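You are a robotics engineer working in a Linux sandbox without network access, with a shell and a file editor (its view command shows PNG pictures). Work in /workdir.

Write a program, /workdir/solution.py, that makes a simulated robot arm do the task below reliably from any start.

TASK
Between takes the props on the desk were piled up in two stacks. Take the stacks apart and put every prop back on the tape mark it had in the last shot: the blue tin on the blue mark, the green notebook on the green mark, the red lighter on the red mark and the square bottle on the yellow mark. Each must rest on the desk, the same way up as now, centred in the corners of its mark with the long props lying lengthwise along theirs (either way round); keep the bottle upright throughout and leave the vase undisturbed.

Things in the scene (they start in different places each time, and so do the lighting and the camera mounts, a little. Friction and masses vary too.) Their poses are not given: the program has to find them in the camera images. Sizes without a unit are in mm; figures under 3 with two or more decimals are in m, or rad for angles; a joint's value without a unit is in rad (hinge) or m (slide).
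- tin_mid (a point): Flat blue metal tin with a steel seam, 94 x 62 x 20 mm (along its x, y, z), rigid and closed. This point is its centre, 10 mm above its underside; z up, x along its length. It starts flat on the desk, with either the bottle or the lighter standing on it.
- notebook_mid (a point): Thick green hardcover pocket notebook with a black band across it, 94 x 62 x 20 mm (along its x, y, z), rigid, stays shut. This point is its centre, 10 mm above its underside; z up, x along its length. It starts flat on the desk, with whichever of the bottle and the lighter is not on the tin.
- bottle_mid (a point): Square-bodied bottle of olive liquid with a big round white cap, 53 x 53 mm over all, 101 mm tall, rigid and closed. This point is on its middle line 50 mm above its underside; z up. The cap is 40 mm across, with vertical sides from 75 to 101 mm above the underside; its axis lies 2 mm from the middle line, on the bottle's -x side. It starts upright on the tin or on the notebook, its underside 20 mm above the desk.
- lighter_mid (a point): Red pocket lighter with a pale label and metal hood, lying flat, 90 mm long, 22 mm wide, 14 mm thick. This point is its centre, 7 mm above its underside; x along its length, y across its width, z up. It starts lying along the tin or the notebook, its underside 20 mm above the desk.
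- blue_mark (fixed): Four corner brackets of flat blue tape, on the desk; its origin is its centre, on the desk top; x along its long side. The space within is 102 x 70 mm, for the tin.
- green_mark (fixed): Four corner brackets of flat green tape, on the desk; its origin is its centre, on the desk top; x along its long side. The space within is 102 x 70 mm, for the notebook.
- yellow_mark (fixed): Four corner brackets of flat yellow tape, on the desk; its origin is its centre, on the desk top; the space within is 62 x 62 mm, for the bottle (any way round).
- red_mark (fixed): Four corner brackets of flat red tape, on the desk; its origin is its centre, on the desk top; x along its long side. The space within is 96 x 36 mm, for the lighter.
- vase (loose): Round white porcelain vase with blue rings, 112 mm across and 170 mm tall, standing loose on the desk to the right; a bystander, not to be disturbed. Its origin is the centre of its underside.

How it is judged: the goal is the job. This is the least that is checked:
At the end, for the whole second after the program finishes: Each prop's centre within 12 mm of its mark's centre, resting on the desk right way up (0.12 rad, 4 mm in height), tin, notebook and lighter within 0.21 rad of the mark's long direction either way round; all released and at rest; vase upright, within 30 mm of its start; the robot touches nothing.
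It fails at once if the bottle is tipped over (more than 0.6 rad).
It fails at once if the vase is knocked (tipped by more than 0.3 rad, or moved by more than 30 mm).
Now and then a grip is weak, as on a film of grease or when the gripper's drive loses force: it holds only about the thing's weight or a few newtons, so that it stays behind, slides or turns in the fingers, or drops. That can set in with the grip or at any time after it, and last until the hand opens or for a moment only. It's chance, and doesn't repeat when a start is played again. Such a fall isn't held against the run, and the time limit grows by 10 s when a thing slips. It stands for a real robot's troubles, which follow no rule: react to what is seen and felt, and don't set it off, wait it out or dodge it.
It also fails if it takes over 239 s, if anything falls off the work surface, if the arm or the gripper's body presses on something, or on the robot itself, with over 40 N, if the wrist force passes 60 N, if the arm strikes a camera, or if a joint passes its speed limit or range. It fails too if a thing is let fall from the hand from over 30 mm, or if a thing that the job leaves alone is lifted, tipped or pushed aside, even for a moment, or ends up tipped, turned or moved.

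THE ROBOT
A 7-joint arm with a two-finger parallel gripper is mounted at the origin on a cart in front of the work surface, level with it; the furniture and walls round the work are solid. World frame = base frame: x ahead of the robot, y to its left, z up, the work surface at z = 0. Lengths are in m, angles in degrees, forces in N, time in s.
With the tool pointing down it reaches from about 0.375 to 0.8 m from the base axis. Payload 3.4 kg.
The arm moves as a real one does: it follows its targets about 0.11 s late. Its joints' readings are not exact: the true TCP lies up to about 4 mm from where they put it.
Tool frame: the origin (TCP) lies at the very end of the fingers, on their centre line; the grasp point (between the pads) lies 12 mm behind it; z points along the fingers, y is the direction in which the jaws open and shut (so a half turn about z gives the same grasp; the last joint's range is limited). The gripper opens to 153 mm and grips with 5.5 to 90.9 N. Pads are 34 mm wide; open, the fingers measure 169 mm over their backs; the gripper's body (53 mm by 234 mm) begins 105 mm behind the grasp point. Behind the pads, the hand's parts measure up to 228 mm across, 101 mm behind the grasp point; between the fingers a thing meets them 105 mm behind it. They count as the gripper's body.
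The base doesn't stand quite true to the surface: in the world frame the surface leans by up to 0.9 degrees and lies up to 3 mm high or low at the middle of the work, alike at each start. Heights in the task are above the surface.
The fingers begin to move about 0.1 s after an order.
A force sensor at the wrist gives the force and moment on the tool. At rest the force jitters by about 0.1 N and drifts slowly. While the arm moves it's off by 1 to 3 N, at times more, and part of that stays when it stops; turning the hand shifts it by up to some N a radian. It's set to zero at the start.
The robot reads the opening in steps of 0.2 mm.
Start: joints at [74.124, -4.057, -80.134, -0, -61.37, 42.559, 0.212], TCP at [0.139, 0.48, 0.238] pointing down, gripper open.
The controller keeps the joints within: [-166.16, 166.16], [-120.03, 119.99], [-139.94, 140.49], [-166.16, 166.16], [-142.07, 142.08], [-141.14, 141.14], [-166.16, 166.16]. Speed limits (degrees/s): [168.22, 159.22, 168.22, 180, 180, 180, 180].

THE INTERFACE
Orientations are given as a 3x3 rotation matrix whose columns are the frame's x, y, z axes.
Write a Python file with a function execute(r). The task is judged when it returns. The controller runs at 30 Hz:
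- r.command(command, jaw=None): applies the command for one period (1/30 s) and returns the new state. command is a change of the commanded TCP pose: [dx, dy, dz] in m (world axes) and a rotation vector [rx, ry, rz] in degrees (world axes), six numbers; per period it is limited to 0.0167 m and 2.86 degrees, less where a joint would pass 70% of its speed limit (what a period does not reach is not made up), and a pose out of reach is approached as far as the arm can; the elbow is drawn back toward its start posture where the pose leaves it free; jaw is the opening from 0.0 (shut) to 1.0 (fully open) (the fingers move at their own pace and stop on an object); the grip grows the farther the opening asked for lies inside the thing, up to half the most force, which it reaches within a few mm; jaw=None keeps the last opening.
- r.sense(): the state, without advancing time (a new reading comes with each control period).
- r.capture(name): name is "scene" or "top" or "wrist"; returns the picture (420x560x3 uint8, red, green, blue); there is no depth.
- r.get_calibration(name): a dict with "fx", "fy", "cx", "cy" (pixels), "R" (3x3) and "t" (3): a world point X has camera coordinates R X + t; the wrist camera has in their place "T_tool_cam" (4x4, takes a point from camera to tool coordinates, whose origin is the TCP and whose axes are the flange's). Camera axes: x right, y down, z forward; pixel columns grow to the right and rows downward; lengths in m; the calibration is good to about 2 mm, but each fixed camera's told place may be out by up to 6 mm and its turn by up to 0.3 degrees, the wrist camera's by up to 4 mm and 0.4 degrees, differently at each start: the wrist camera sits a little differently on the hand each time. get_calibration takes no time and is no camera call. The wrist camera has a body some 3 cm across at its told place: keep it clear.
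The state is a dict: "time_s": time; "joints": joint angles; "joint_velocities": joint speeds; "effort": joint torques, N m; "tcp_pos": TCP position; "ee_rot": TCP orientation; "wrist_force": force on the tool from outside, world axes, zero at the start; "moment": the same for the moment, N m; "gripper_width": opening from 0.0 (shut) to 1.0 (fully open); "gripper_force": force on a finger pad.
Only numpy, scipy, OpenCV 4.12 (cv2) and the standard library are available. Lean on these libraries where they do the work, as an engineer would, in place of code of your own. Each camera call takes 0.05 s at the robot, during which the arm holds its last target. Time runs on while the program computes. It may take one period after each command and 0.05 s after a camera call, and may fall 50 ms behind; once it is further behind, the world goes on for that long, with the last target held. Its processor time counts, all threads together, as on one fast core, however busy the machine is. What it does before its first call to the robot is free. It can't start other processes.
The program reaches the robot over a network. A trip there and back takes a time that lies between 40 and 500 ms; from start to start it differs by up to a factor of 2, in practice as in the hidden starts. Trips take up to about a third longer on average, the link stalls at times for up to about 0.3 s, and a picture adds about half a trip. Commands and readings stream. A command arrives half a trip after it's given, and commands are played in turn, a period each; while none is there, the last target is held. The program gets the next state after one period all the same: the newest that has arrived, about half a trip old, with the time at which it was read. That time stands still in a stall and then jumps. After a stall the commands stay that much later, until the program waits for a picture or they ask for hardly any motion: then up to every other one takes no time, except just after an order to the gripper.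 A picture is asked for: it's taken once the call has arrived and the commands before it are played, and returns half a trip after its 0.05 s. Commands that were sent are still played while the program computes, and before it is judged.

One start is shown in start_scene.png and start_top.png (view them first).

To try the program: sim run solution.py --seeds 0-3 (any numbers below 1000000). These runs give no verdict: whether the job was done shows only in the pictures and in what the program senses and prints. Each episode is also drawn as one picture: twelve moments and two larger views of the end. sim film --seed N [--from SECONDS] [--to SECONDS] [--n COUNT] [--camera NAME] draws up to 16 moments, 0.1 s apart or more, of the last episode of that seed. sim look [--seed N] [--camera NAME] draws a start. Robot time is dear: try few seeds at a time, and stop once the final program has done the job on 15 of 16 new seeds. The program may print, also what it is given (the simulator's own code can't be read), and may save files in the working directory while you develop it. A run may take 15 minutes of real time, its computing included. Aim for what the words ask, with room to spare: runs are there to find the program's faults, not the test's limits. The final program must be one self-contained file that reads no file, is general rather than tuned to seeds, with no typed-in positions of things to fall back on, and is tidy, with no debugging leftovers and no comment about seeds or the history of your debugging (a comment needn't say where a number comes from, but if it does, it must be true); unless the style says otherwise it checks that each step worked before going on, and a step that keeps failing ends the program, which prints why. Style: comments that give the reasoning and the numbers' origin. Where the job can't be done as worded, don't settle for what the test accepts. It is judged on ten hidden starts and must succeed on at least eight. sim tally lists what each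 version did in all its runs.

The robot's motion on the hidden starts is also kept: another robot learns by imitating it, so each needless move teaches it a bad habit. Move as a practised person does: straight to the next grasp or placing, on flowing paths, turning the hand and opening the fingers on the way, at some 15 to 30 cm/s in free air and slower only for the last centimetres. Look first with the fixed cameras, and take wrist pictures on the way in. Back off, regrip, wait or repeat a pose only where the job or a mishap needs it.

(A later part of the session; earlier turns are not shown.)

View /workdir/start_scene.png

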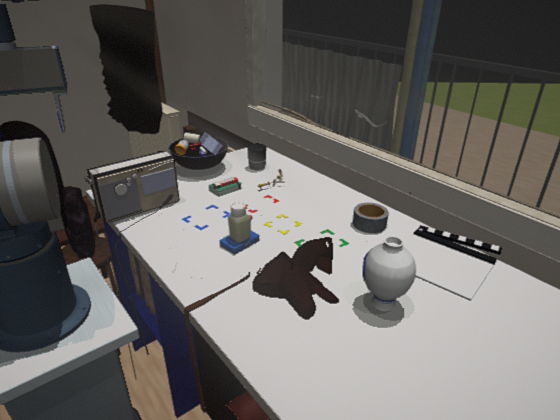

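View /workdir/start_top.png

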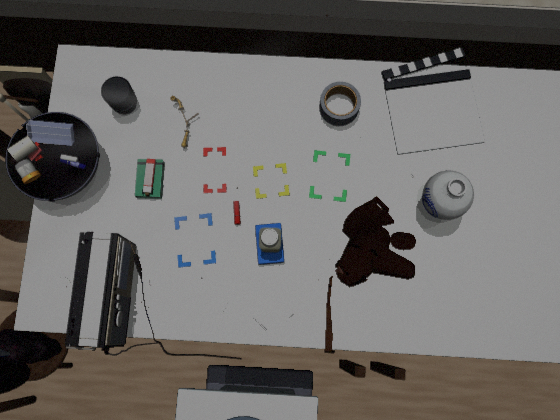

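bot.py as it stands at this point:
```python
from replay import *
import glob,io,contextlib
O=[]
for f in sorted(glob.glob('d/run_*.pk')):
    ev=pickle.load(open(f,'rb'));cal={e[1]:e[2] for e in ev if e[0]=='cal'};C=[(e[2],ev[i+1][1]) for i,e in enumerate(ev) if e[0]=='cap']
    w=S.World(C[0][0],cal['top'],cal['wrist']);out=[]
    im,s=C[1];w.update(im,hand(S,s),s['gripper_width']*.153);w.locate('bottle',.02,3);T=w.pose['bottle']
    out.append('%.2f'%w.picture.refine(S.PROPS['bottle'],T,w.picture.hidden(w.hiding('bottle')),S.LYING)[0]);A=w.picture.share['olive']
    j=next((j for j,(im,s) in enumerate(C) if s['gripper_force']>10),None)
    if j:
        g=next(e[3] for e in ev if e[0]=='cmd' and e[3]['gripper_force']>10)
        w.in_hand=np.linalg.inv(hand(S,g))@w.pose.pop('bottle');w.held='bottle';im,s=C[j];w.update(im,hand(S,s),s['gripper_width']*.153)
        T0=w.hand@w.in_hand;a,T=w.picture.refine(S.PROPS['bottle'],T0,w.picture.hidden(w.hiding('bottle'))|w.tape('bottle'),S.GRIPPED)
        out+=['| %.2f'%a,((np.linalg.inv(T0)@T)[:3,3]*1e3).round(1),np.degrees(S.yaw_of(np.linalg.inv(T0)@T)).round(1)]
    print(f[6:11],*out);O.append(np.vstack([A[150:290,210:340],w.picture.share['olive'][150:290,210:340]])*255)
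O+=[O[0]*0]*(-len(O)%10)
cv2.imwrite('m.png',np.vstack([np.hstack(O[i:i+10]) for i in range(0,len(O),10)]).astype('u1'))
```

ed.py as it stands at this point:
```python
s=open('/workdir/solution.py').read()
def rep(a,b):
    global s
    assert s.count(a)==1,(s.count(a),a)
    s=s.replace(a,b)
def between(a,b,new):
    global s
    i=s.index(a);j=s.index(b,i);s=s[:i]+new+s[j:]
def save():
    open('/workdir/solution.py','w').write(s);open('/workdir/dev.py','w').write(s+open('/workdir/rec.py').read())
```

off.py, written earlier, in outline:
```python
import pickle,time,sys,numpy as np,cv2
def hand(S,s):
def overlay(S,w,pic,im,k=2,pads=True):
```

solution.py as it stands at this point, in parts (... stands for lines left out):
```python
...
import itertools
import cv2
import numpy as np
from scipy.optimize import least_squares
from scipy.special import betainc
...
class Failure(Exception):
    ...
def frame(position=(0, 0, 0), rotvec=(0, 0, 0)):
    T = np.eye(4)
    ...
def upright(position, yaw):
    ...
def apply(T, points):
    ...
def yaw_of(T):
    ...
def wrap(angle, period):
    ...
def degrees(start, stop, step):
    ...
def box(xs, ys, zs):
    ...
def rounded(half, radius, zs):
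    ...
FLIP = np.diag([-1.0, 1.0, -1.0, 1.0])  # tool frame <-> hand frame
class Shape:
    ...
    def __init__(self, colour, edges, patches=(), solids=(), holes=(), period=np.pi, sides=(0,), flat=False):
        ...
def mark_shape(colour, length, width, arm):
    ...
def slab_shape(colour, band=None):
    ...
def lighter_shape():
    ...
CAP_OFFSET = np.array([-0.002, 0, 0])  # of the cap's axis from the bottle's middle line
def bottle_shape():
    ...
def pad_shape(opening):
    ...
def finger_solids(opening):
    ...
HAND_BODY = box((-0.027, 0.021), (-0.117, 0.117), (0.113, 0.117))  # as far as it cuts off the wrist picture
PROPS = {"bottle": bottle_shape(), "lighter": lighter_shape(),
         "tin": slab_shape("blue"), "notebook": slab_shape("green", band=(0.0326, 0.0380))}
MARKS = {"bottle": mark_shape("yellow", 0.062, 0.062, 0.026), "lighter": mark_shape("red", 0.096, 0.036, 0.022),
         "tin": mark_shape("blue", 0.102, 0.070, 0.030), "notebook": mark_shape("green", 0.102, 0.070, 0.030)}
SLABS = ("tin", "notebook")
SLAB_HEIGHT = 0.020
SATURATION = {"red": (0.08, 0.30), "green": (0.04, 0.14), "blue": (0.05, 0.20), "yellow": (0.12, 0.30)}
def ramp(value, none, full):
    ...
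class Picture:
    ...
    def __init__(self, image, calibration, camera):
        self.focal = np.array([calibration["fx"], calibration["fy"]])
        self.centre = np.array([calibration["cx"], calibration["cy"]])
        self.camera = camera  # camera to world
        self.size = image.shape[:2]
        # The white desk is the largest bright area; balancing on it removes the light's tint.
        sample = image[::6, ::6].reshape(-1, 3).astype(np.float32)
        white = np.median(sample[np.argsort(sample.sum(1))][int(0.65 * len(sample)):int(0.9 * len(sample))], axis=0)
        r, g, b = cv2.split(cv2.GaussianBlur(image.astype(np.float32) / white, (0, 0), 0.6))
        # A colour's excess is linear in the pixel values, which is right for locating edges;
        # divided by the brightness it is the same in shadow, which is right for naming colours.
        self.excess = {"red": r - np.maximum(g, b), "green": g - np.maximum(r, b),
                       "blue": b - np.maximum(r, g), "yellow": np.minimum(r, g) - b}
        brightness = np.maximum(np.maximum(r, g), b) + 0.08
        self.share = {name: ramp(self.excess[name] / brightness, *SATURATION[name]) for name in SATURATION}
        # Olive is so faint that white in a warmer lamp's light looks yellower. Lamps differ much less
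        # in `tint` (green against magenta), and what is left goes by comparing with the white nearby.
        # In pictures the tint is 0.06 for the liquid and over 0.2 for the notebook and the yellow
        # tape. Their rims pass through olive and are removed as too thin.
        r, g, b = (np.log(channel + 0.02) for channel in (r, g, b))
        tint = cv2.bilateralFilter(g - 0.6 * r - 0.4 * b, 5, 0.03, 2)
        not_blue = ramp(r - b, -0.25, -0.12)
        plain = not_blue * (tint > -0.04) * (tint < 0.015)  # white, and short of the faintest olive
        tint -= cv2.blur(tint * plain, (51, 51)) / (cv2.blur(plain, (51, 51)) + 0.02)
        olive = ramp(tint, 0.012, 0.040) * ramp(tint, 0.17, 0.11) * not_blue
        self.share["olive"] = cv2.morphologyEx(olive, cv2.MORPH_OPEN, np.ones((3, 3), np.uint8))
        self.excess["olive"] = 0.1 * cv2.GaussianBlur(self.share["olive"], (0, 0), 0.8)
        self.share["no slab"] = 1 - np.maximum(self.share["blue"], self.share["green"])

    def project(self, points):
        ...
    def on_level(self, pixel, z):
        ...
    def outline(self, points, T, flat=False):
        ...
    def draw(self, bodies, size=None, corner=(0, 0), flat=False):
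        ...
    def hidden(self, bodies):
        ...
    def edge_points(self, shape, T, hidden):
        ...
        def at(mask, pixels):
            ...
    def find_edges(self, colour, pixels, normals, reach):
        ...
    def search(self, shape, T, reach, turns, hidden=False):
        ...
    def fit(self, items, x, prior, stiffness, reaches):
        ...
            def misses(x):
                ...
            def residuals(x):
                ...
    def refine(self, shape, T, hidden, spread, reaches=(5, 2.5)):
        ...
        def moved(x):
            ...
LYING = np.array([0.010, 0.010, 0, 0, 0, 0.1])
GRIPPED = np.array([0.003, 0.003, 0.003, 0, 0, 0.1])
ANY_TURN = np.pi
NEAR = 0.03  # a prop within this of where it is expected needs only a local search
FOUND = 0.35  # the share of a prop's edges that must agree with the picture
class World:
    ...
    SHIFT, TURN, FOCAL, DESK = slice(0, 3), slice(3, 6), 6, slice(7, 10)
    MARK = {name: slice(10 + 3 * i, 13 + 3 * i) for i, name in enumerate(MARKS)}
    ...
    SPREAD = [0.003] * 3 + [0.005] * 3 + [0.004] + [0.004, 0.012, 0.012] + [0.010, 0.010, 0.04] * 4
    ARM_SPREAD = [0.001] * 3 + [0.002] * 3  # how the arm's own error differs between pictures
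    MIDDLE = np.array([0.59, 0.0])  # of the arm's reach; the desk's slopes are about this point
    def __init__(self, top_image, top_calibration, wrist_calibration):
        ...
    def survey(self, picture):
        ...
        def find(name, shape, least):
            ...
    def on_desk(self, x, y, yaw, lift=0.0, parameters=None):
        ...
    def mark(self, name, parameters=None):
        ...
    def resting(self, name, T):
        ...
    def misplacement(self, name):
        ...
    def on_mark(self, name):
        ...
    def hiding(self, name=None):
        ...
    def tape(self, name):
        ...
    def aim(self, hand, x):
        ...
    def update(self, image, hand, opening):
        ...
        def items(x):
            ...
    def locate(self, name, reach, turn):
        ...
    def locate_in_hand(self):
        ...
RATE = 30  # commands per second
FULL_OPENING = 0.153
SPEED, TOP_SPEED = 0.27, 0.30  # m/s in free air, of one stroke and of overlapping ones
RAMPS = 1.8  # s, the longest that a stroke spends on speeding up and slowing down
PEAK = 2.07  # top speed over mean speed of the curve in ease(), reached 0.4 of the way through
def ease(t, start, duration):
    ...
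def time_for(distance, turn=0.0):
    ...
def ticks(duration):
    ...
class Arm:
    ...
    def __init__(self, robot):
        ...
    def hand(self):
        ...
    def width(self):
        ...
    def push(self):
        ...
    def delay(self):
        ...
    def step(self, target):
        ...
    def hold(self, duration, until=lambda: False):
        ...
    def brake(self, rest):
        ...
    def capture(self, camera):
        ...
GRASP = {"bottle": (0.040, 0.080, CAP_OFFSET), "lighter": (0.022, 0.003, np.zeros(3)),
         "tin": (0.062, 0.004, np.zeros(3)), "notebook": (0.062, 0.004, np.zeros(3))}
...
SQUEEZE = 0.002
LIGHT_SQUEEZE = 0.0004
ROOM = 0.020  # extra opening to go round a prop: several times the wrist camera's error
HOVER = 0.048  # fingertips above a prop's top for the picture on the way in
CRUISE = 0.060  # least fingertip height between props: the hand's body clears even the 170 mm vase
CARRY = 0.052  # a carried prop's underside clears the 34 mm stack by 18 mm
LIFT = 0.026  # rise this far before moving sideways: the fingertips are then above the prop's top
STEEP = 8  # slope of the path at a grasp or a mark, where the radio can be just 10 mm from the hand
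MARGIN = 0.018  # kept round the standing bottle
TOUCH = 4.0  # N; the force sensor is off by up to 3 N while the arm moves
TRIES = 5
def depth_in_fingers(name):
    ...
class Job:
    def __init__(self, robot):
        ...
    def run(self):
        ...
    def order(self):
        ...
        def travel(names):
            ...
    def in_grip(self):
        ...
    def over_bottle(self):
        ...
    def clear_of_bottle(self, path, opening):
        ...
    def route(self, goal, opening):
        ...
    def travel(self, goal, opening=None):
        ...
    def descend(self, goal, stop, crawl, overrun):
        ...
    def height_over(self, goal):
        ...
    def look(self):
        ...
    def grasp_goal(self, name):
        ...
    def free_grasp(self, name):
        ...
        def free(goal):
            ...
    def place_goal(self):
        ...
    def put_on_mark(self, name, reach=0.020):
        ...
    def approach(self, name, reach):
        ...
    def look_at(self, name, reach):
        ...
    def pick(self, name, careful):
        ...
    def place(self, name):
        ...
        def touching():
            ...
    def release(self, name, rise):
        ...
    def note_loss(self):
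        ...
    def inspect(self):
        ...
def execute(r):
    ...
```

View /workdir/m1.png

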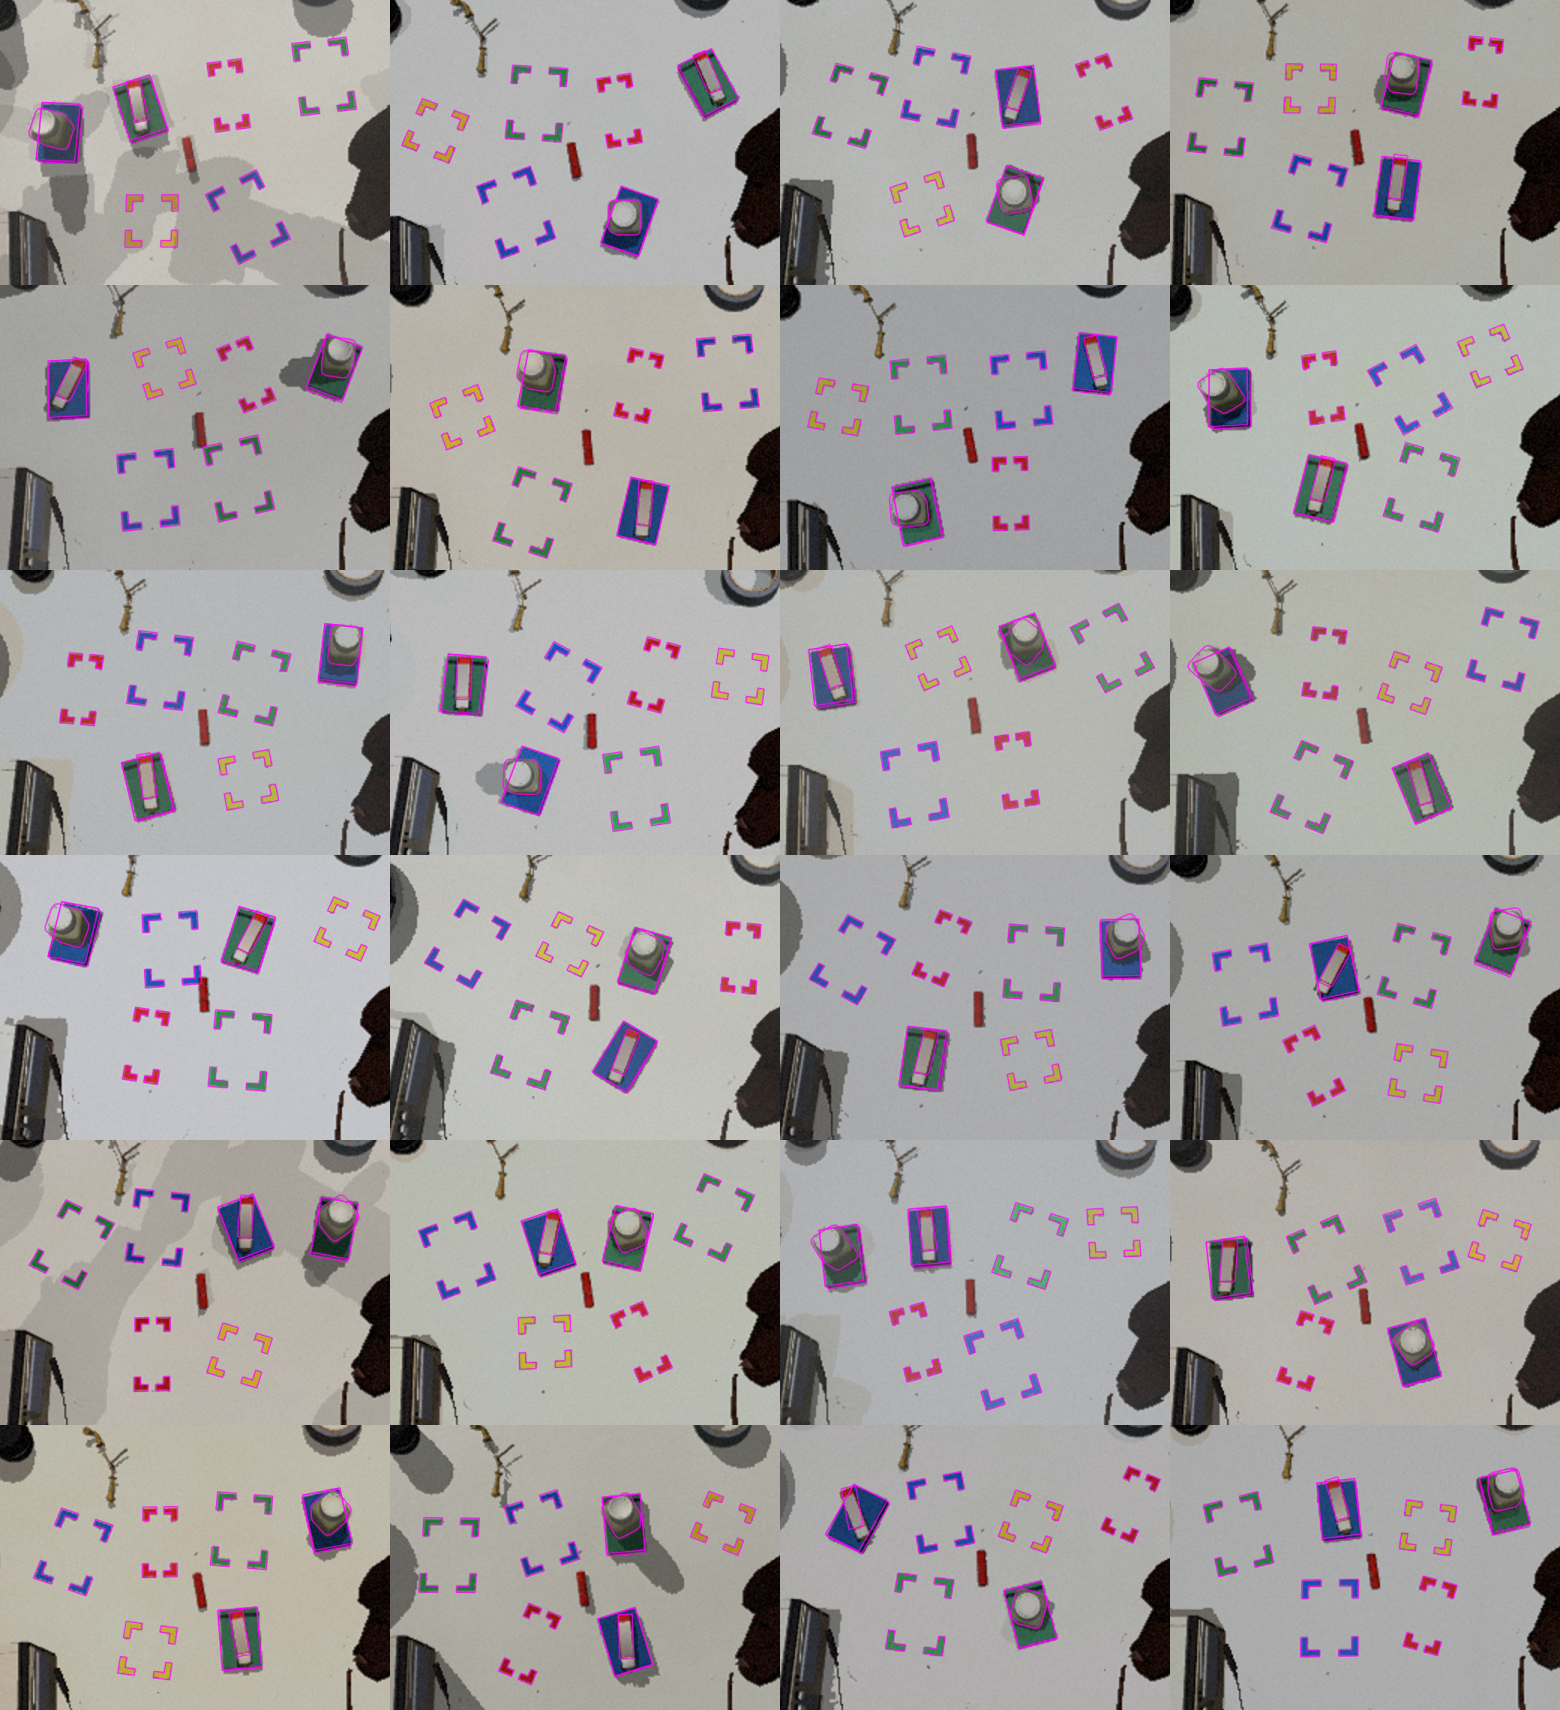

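```bash
cd /workdir && sim run dev.py --seeds 36 2>&1 | tail -20; python3 bot.py | diff - e_012.txt
```

```text
seed 36: ran (52.91 s, 0.97 s of it while the program computed)
  peaks (forces smoothed over 0.04 s; joint_speed as a share of its limit): {'wrist_N': 16.71, 'joint_speed': 0.27}
  printed:
    The bottle is on its mark: 0.4 mm and 0.2 degrees off.
    The lighter is on its mark: 1.0 mm and 0.2 degrees off.
    The tin is on its mark: 0.7 mm and 0.3 degrees off.
    The notebook is on its mark: 1.1 mm and 0.2 degrees off.
    log 60014
seed 36 drawn, picture: /workdir/pics/film_38_36.png
1 run
14d13
< 60014 0.91 | 0.98 [0.5 0.1 2.1] -0.4
```

```bash
cd /workdir && python3 - <<'E'
from ed import *
rep("In pictures the tint is 0.06 for the liquid and over 0.2 for the notebook and the yellow\n        # tape.","In pictures the tint is about 0.06 for the liquid and over 0.2 for the notebook and the yellow\n        # tape.")
save()
E
sim run solution.py --seeds 104-107 2>&1
```

```text
seed 104: ran (50.08 s, 1.36 s of it while the program computed)
  peaks (forces smoothed over 0.04 s; joint_speed as a share of its limit): {'wrist_N': 16.97, 'joint_speed': 0.26}
  printed:
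    The bottle is on its mark: 1.4 mm and 1.2 degrees off.
    The lighter is on its mark: 2.5 mm and 0.6 degrees off.
    The tin is on its mark: 0.5 mm and 0.1 degrees off.
    The notebook is on its mark: 0.5 mm and 0.0 degrees off.
seed 105: ran (49.07 s, 1.1 s of it while the program computed)
  peaks (forces smoothed over 0.04 s; joint_speed as a share of its limit): {'wrist_N': 23.95, 'joint_speed': 0.27}
  printed:
    The bottle is on its mark: 0.9 mm and 0.1 degrees off.
    The lighter is on its mark: 0.5 mm and 1.1 degrees off.
    The tin is on its mark: 0.3 mm and 0.6 degrees off.
    The notebook is on its mark: 1.3 mm and 0.1 degrees off.
seed 106: ran (56.68 s, 1.02 s of it while the program computed)
  peaks (forces smoothed over 0.04 s; joint_speed as a share of its limit): {'wrist_N': 20.87, 'joint_speed': 0.3}
  printed:
    The tin slipped out of the fingers.
    The bottle is on its mark: 0.4 mm and 0.7 degrees off.
    The lighter is on its mark: 1.6 mm and 0.2 degrees off.
    The tin is on its mark: 1.3 mm and 0.0 degrees off.
    The notebook is on its mark: 0.1 mm and 0.2 degrees off.
seed 107: ran (55.13 s, 1.5 s of it while the program computed)
  peaks (forces smoothed over 0.04 s; joint_speed as a share of its limit): {'wrist_N': 19.38, 'joint_speed': 0.3}
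  printed:
    The bottle is on its mark: 0.7 mm and 1.3 degrees off.
    The lighter is on its mark: 1.2 mm and 0.6 degrees off.
    The tin is on its mark: 1.2 mm and 0.0 degrees off.
    The notebook is on its mark: 0.7 mm and 0.3 degrees off.
seed 104 drawn, picture: /workdir/pics/film_42_104.png
seed 105 drawn, picture: /workdir/pics/film_42_105.png
seed 106 drawn, picture: /workdir/pics/film_42_106.png
seed 107 drawn, picture: /workdir/pics/film_42_107.png
4 run
```

View /workdir/pics/film_42_106.png

View /workdir/pics/film_42_104.png

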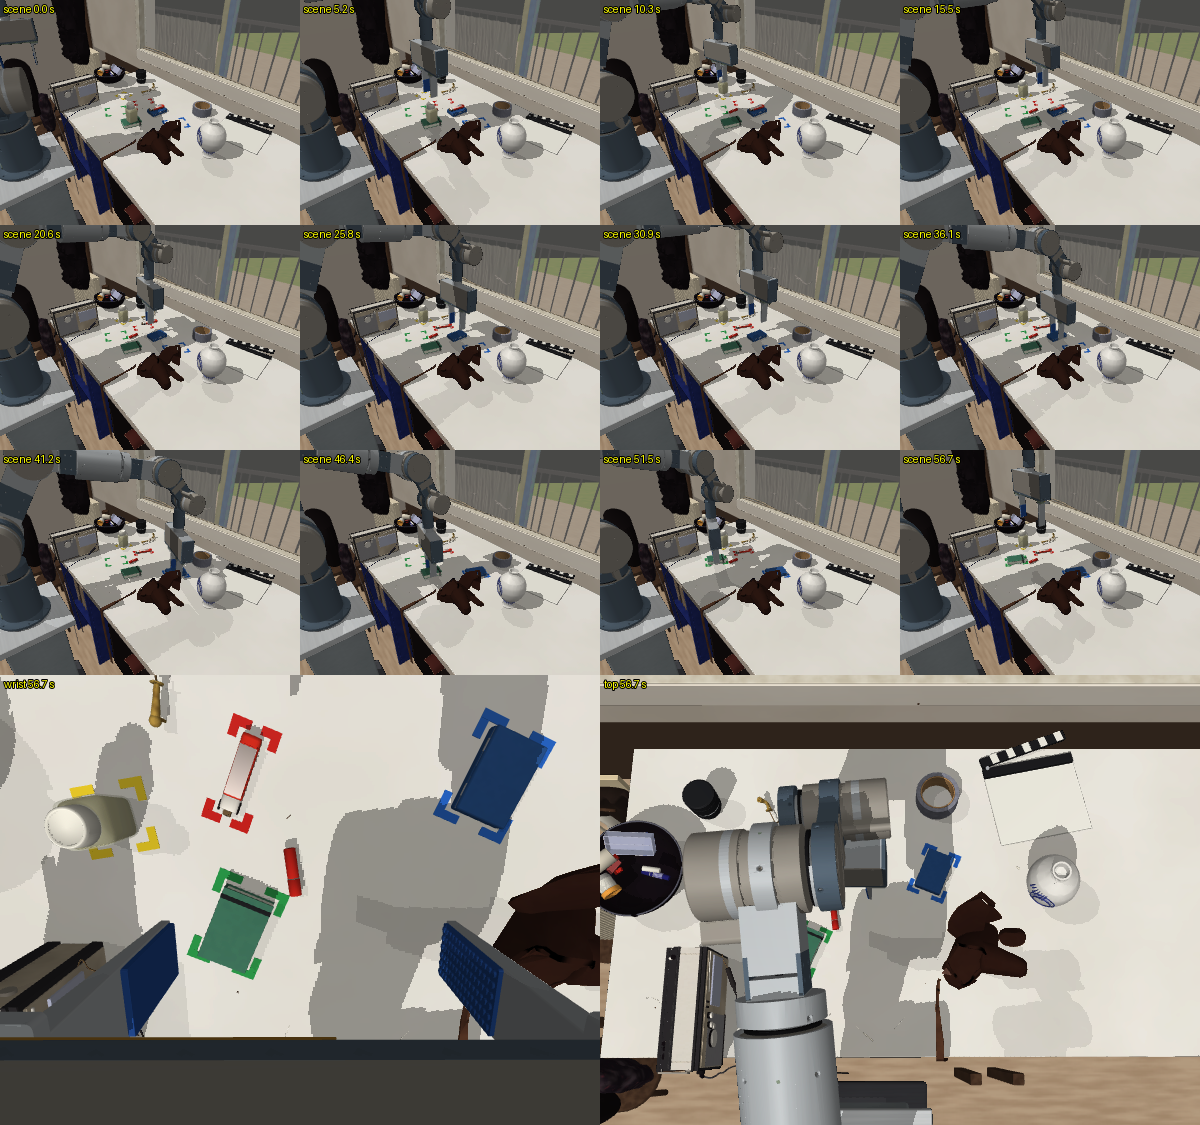

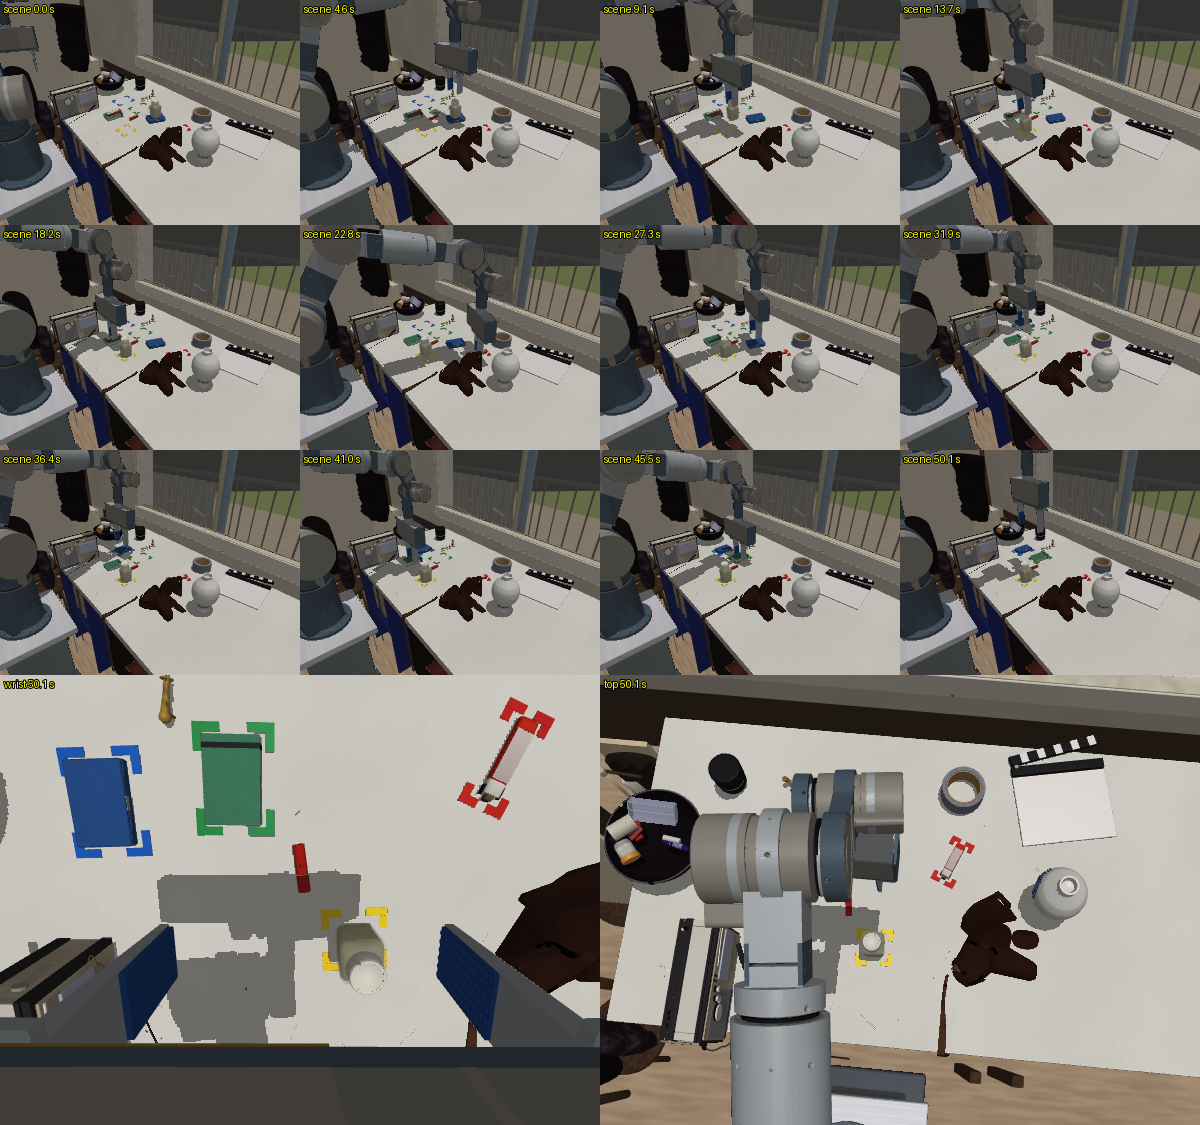

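```bash
cd /workdir && cat > red.py <<'E'
from off import *
import solution as S
cal=pickle.load(open('d/p1.pk','rb'))[0];res=[]
for s in range(1,49):
    im=cv2.imread(f'pics/look_{s}.png')[:,:,::-1].copy()
    w=S.World(im,cal['top'],cal['wrist'])
    p=S.Picture(im,cal['top'],np.linalg.inv(np.r_[np.c_[cal['top']['R'],cal['top']['t']],[[0,0,0,1]]]))
    m=(p.share['red']>.6)&~p.hidden([(b,w.mark('lighter')) for b in S.MARKS['lighter'].edges]+[(b,w.pose['lighter']) for b in S.PROPS['lighter'].solids])
    m[:150]=0;m[260:]=0;m[:,:200]=0;m[:,270:]=0
    n,l,st,c=cv2.connectedComponentsWithStats(m.astype('u1'));k=1+st[1:,4].argmax()
    P=np.array([p.on_level(np.array([u,v]),.005) for v,u in zip(*np.nonzero(l==k))])
    out=[]
    for nm in ('tin','notebook','lighter'):
        for kind,T,o in (('place',w.mark(nm),.007),('pick',w.pose[nm],.010)):
            if nm=='lighter' and kind=='pick':continue
            L=S.apply(np.linalg.inv(T),P);h=S.GRASP[nm][0]/2+o+.009
            out.append((np.hypot(np.maximum(abs(L[:,0])-.018,0),np.maximum(abs(L[:,1])-h,0)).min()*1e3,nm,kind))
    res.append((min(out),s,P.mean(0).round(3),st[k,4]))
for r in sorted(res,key=lambda r:r[0])[:8]:print(r)
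E
python3 red.py
```

```bash
cd /workdir && sim run solution.py --seeds 108-111 2>&1
```

```text
((np.float64(16.897306620185944), 'tin', 'pick'), 23, array([0.542, 0.068, 0.005]), np.int32(144))
((np.float64(17.889444434181275), 'tin', 'place'), 34, array([0.529, 0.042, 0.005]), np.int32(135))
((np.float64(20.101681141347516), 'tin', 'pick'), 28, array([0.552, 0.065, 0.005]), np.int32(138))
((np.float64(21.73036228100245), 'notebook', 'place'), 7, array([0.525, 0.055, 0.005]), np.int32(146))
((np.float64(22.45692098094931), 'tin', 'pick'), 38, array([0.55 , 0.038, 0.005]), np.int32(136))
((np.float64(27.33559339061907), 'tin', 'place'), 12, array([0.554, 0.036, 0.005]), np.int32(142))
((np.float64(28.58423631711943), 'notebook', 'pick'), 2, array([0.55 , 0.049, 0.005]), np.int32(140))
((np.float64(29.86830305535443), 'tin', 'pick'), 18, array([0.554, 0.05 , 0.005]), np.int32(136))
```

```text
seed 108: ran (50.94 s, 1.18 s of it while the program computed)
  peaks (forces smoothed over 0.04 s; joint_speed as a share of its limit): {'wrist_N': 16.39, 'joint_speed': 0.31}
  printed:
    The bottle is on its mark: 2.0 mm and 2.2 degrees off.
    The lighter is on its mark: 1.7 mm and 0.7 degrees off.
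    The tin is on its mark: 1.0 mm and 0.1 degrees off.
    The notebook is on its mark: 0.5 mm and 0.1 degrees off.
seed 109: ran (52.9 s, 1.09 s of it while the program computed)
  peaks (forces smoothed over 0.04 s; joint_speed as a share of its limit): {'wrist_N': 16.16, 'joint_speed': 0.27}
  printed:
    The bottle is on its mark: 1.1 mm and 0.2 degrees off.
    The lighter is on its mark: 0.7 mm and 0.0 degrees off.
    The tin is on its mark: 0.6 mm and 0.1 degrees off.
    The notebook is on its mark: 0.9 mm and 0.1 degrees off.
seed 110: ran (54.15 s, 0.86 s of it while the program computed)
  peaks (forces smoothed over 0.04 s; joint_speed as a share of its limit): {'wrist_N': 18.12, 'joint_speed': 0.26}
  printed:
    The bottle is on its mark: 0.9 mm and 0.7 degrees off.
    The lighter is on its mark: 0.7 mm and 0.9 degrees off.
    The tin is on its mark: 0.4 mm and 0.0 degrees off.
    The notebook is on its mark: 0.6 mm and 0.1 degrees off.
seed 111: ran (59.53 s, 1.16 s of it while the program computed)
  peaks (forces smoothed over 0.04 s; joint_speed as a share of its limit): {'wrist_N': 19.56, 'joint_speed': 0.35}
  printed:
    The bottle slipped out of the fingers.
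    The bottle is on its mark: 0.7 mm and 4.3 degrees off.
    The lighter is on its mark: 0.7 mm and 0.5 degrees off.
    The tin is on its mark: 0.6 mm and 0.1 degrees off.
    The notebook is on its mark: 0.9 mm and 0.1 degrees off.
seed 108 drawn, picture: /workdir/pics/film_46_108.png
seed 109 drawn, picture: /workdir/pics/film_46_109.png
seed 110 drawn, picture: /workdir/pics/film_46_110.png
seed 111 drawn, picture: /workdir/pics/film_46_111.png
4 run
```

```bash
cd /workdir && sim run solution.py --seeds 112-115 2>&1
```

```text
seed 112: ran (48.87 s, 1.16 s of it while the program computed)
  peaks (forces smoothed over 0.04 s; joint_speed as a share of its limit): {'wrist_N': 18.64, 'joint_speed': 0.31}
  printed:
    The bottle is on its mark: 0.9 mm and 0.5 degrees off.
    The lighter is on its mark: 0.7 mm and 0.8 degrees off.
    The tin is on its mark: 0.5 mm and 0.3 degrees off.
    The notebook is on its mark: 0.6 mm and 0.3 degrees off.
seed 113: ran (48.08 s, 1.02 s of it while the program computed)
  peaks (forces smoothed over 0.04 s; joint_speed as a share of its limit): {'wrist_N': 21.12, 'joint_speed': 0.26}
  printed:
    The bottle is on its mark: 0.7 mm and 1.6 degrees off.
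    The lighter is on its mark: 0.5 mm and 0.9 degrees off.
    The tin is on its mark: 0.2 mm and 0.3 degrees off.
    The notebook is on its mark: 0.7 mm and 0.2 degrees off.
seed 114: ran (51.61 s, 0.94 s of it while the program computed)
  peaks (forces smoothed over 0.04 s; joint_speed as a share of its limit): {'wrist_N': 15.66, 'joint_speed': 0.37}
  printed:
    The bottle is on its mark: 1.0 mm and 1.8 degrees off.
    The lighter is on its mark: 1.2 mm and 0.4 degrees off.
    The tin is on its mark: 1.1 mm and 0.5 degrees off.
    The notebook is on its mark: 0.5 mm and 0.4 degrees off.
seed 115: ran (60.18 s, 1.14 s of it while the program computed)
  peaks (forces smoothed over 0.04 s; joint_speed as a share of its limit): {'wrist_N': 16.89, 'joint_speed': 0.3}
  printed:
    The lighter slipped out of the fingers.
    The bottle is on its mark: 1.0 mm and 0.0 degrees off.
    The lighter is on its mark: 0.8 mm and 0.1 degrees off.
    The tin is on its mark: 0.5 mm and 0.2 degrees off.
    The notebook is on its mark: 1.3 mm and 0.0 degrees off.
seed 112 drawn, picture: /workdir/pics/film_50_112.png
seed 113 drawn, picture: /workdir/pics/film_50_113.png
seed 114 drawn, picture: /workdir/pics/film_50_114.png
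seed 115 drawn, picture: /workdir/pics/film_50_115.png
4 run
```

```bash
cd /workdir && sim run solution.py --seeds 116-119 2>&1
```

```text
seed 116: ran (51.93 s, 0.91 s of it while the program computed)
  peaks (forces smoothed over 0.04 s; joint_speed as a share of its limit): {'wrist_N': 18.61, 'joint_speed': 0.3}
  printed:
    The bottle is on its mark: 0.8 mm and 0.6 degrees off.
    The lighter is on its mark: 0.4 mm and 0.9 degrees off.
    The tin is on its mark: 0.5 mm and 0.3 degrees off.
    The notebook is on its mark: 0.9 mm and 0.0 degrees off.
seed 117: ran (53.73 s, 0.93 s of it while the program computed)
  peaks (forces smoothed over 0.04 s; joint_speed as a share of its limit): {'wrist_N': 33.66, 'joint_speed': 0.34}
  printed:
    The bottle is on its mark: 0.2 mm and 0.1 degrees off.
    The lighter is on its mark: 1.3 mm and 0.5 degrees off.
    The tin is on its mark: 0.7 mm and 0.3 degrees off.
    The notebook is on its mark: 0.2 mm and 0.2 degrees off.
seed 118: ran (53.44 s, 1.16 s of it while the program computed)
  peaks (forces smoothed over 0.04 s; joint_speed as a share of its limit): {'wrist_N': 23.47, 'joint_speed': 0.37}
  printed:
    The bottle is on its mark: 0.5 mm and 0.3 degrees off.
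    The lighter is on its mark: 1.4 mm and 0.4 degrees off.
    The tin is on its mark: 1.6 mm and 0.1 degrees off.
    The notebook is on its mark: 0.1 mm and 0.2 degrees off.
seed 119: ran (53.9 s, 1.22 s of it while the program computed)
  peaks (forces smoothed over 0.04 s; joint_speed as a share of its limit): {'wrist_N': 16.59, 'joint_speed': 0.33}
  printed:
    The bottle is on its mark: 0.3 mm and 0.3 degrees off.
    The lighter is on its mark: 1.5 mm and 0.4 degrees off.
    The tin is on its mark: 1.4 mm and 0.0 degrees off.
    The notebook is on its mark: 0.6 mm and 0.2 degrees off.
seed 116 drawn, picture: /workdir/pics/film_54_116.png
seed 117 drawn, picture: /workdir/pics/film_54_117.png
seed 118 drawn, picture: /workdir/pics/film_54_118.png
seed 119 drawn, picture: /workdir/pics/film_54_119.png
4 run
```

```bash
cd /workdir && python3 - <<'E'
import cv2,glob,numpy as np
O=[]
for s in range(104,120):
    im=cv2.imread(sorted(glob.glob(f'pics/film_*_{s}.png'))[-1])
    a=np.hstack([cv2.resize(im[675:1045,:600],(420,259),interpolation=cv2.INTER_AREA),cv2.resize(im[450:675,1000:1170],(196,259))])
    cv2.putText(a,str(s),(5,250),0,.7,(0,255,255),2);O.append(a)
O+=[O[0]*0]*2
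cv2.imwrite('m.png',np.vstack([np.hstack(O[i:i+3]) for i in range(0,18,3)]))
E
sim tally | tail -15; grep -n "^import\|^from\|open(\|seed" solution.py; awk 'length>120' solution.py
```

View /workdir/m.png

```text
versions 1-4: 6 runs
version 5, dev.py: 1 runs, on seeds 8; peak wrist force 4 N, highest fall 0 mm, largest shift of a thing to be left alone 0 mm
version 6, dev2.py: 1 runs, on seeds 8; peak wrist force 17 N, highest fall 0 mm, largest shift of a thing to be left alone 0 mm
version 7, dev.py: 3 runs, on seeds 9-11; peak wrist force 20 N, highest fall 0 mm, largest shift of a thing to be left alone 0 mm
version 8, dev.py: 8 runs, on seeds 12-19; peak wrist force 30 N, highest fall 0 mm, largest shift of a thing to be left alone 0 mm
version 9, dev.py: 4 runs, on seeds 19-22; peak wrist force 20 N, highest fall 0 mm, largest shift of a thing to be left alone 0 mm
version 10, dev2.py: 3 runs, on seeds 23-25; peak wrist force 6 N, highest fall 41 mm, largest shift of a thing to be left alone 0 mm
version 11, dev2.py: 3 runs, on seeds 23-25; peak wrist force 6 N, highest fall 36 mm, largest shift of a thing to be left alone 0 mm
version 12, dev2.py: 3 runs, on seeds 23-25; peak wrist force 29 N, highest fall 44 mm, largest shift of a thing to be left alone 0 mm
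version 13, solution.py: 4 runs, on seeds 100-103; peak wrist force 20 N, highest fall 0 mm, largest shift of a thing to be left alone 0 mm
version 14, dev2.py: 1 runs, on seeds 100; peak wrist force 13 N, highest fall 0 mm, largest shift of a thing to be left alone 0 mm
version 15, dev.py: 1 runs, on seeds 36; peak wrist force 17 N, highest fall 0 mm, largest shift of a thing to be left alone 0 mm
version 16, solution.py as it stands: 16 runs, on seeds 104-119; peak wrist force 34 N, highest fall 0 mm, largest shift of a thing to be left alone 0 mm
10:import itertools
12:import cv2
13:import numpy as np
14:from scipy.optimize import least_squares
15:from scipy.special import betainc
```

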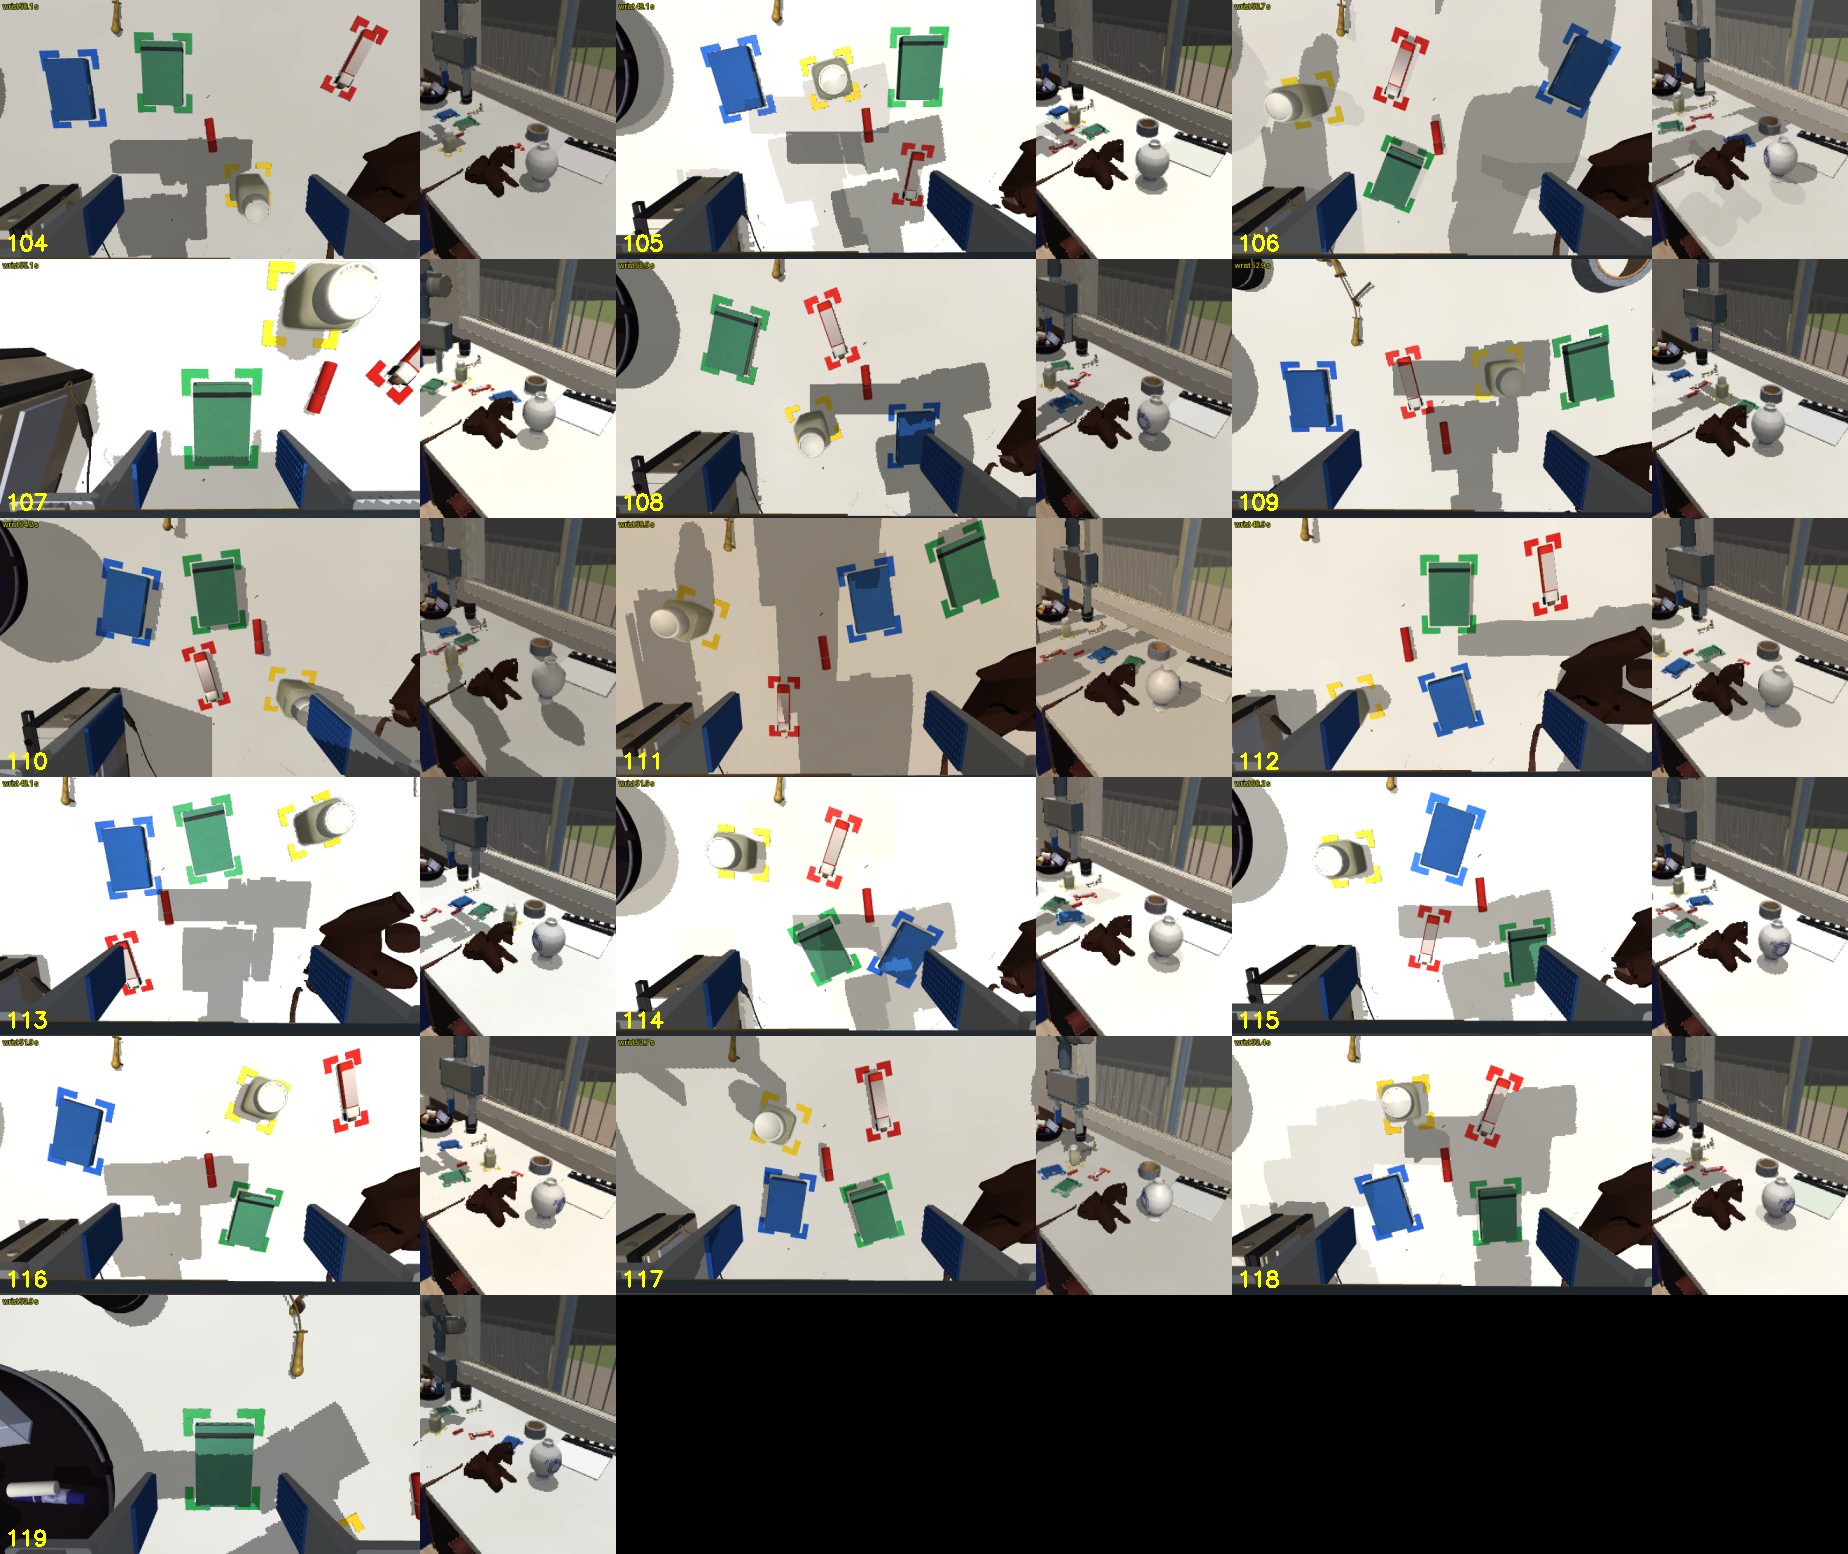

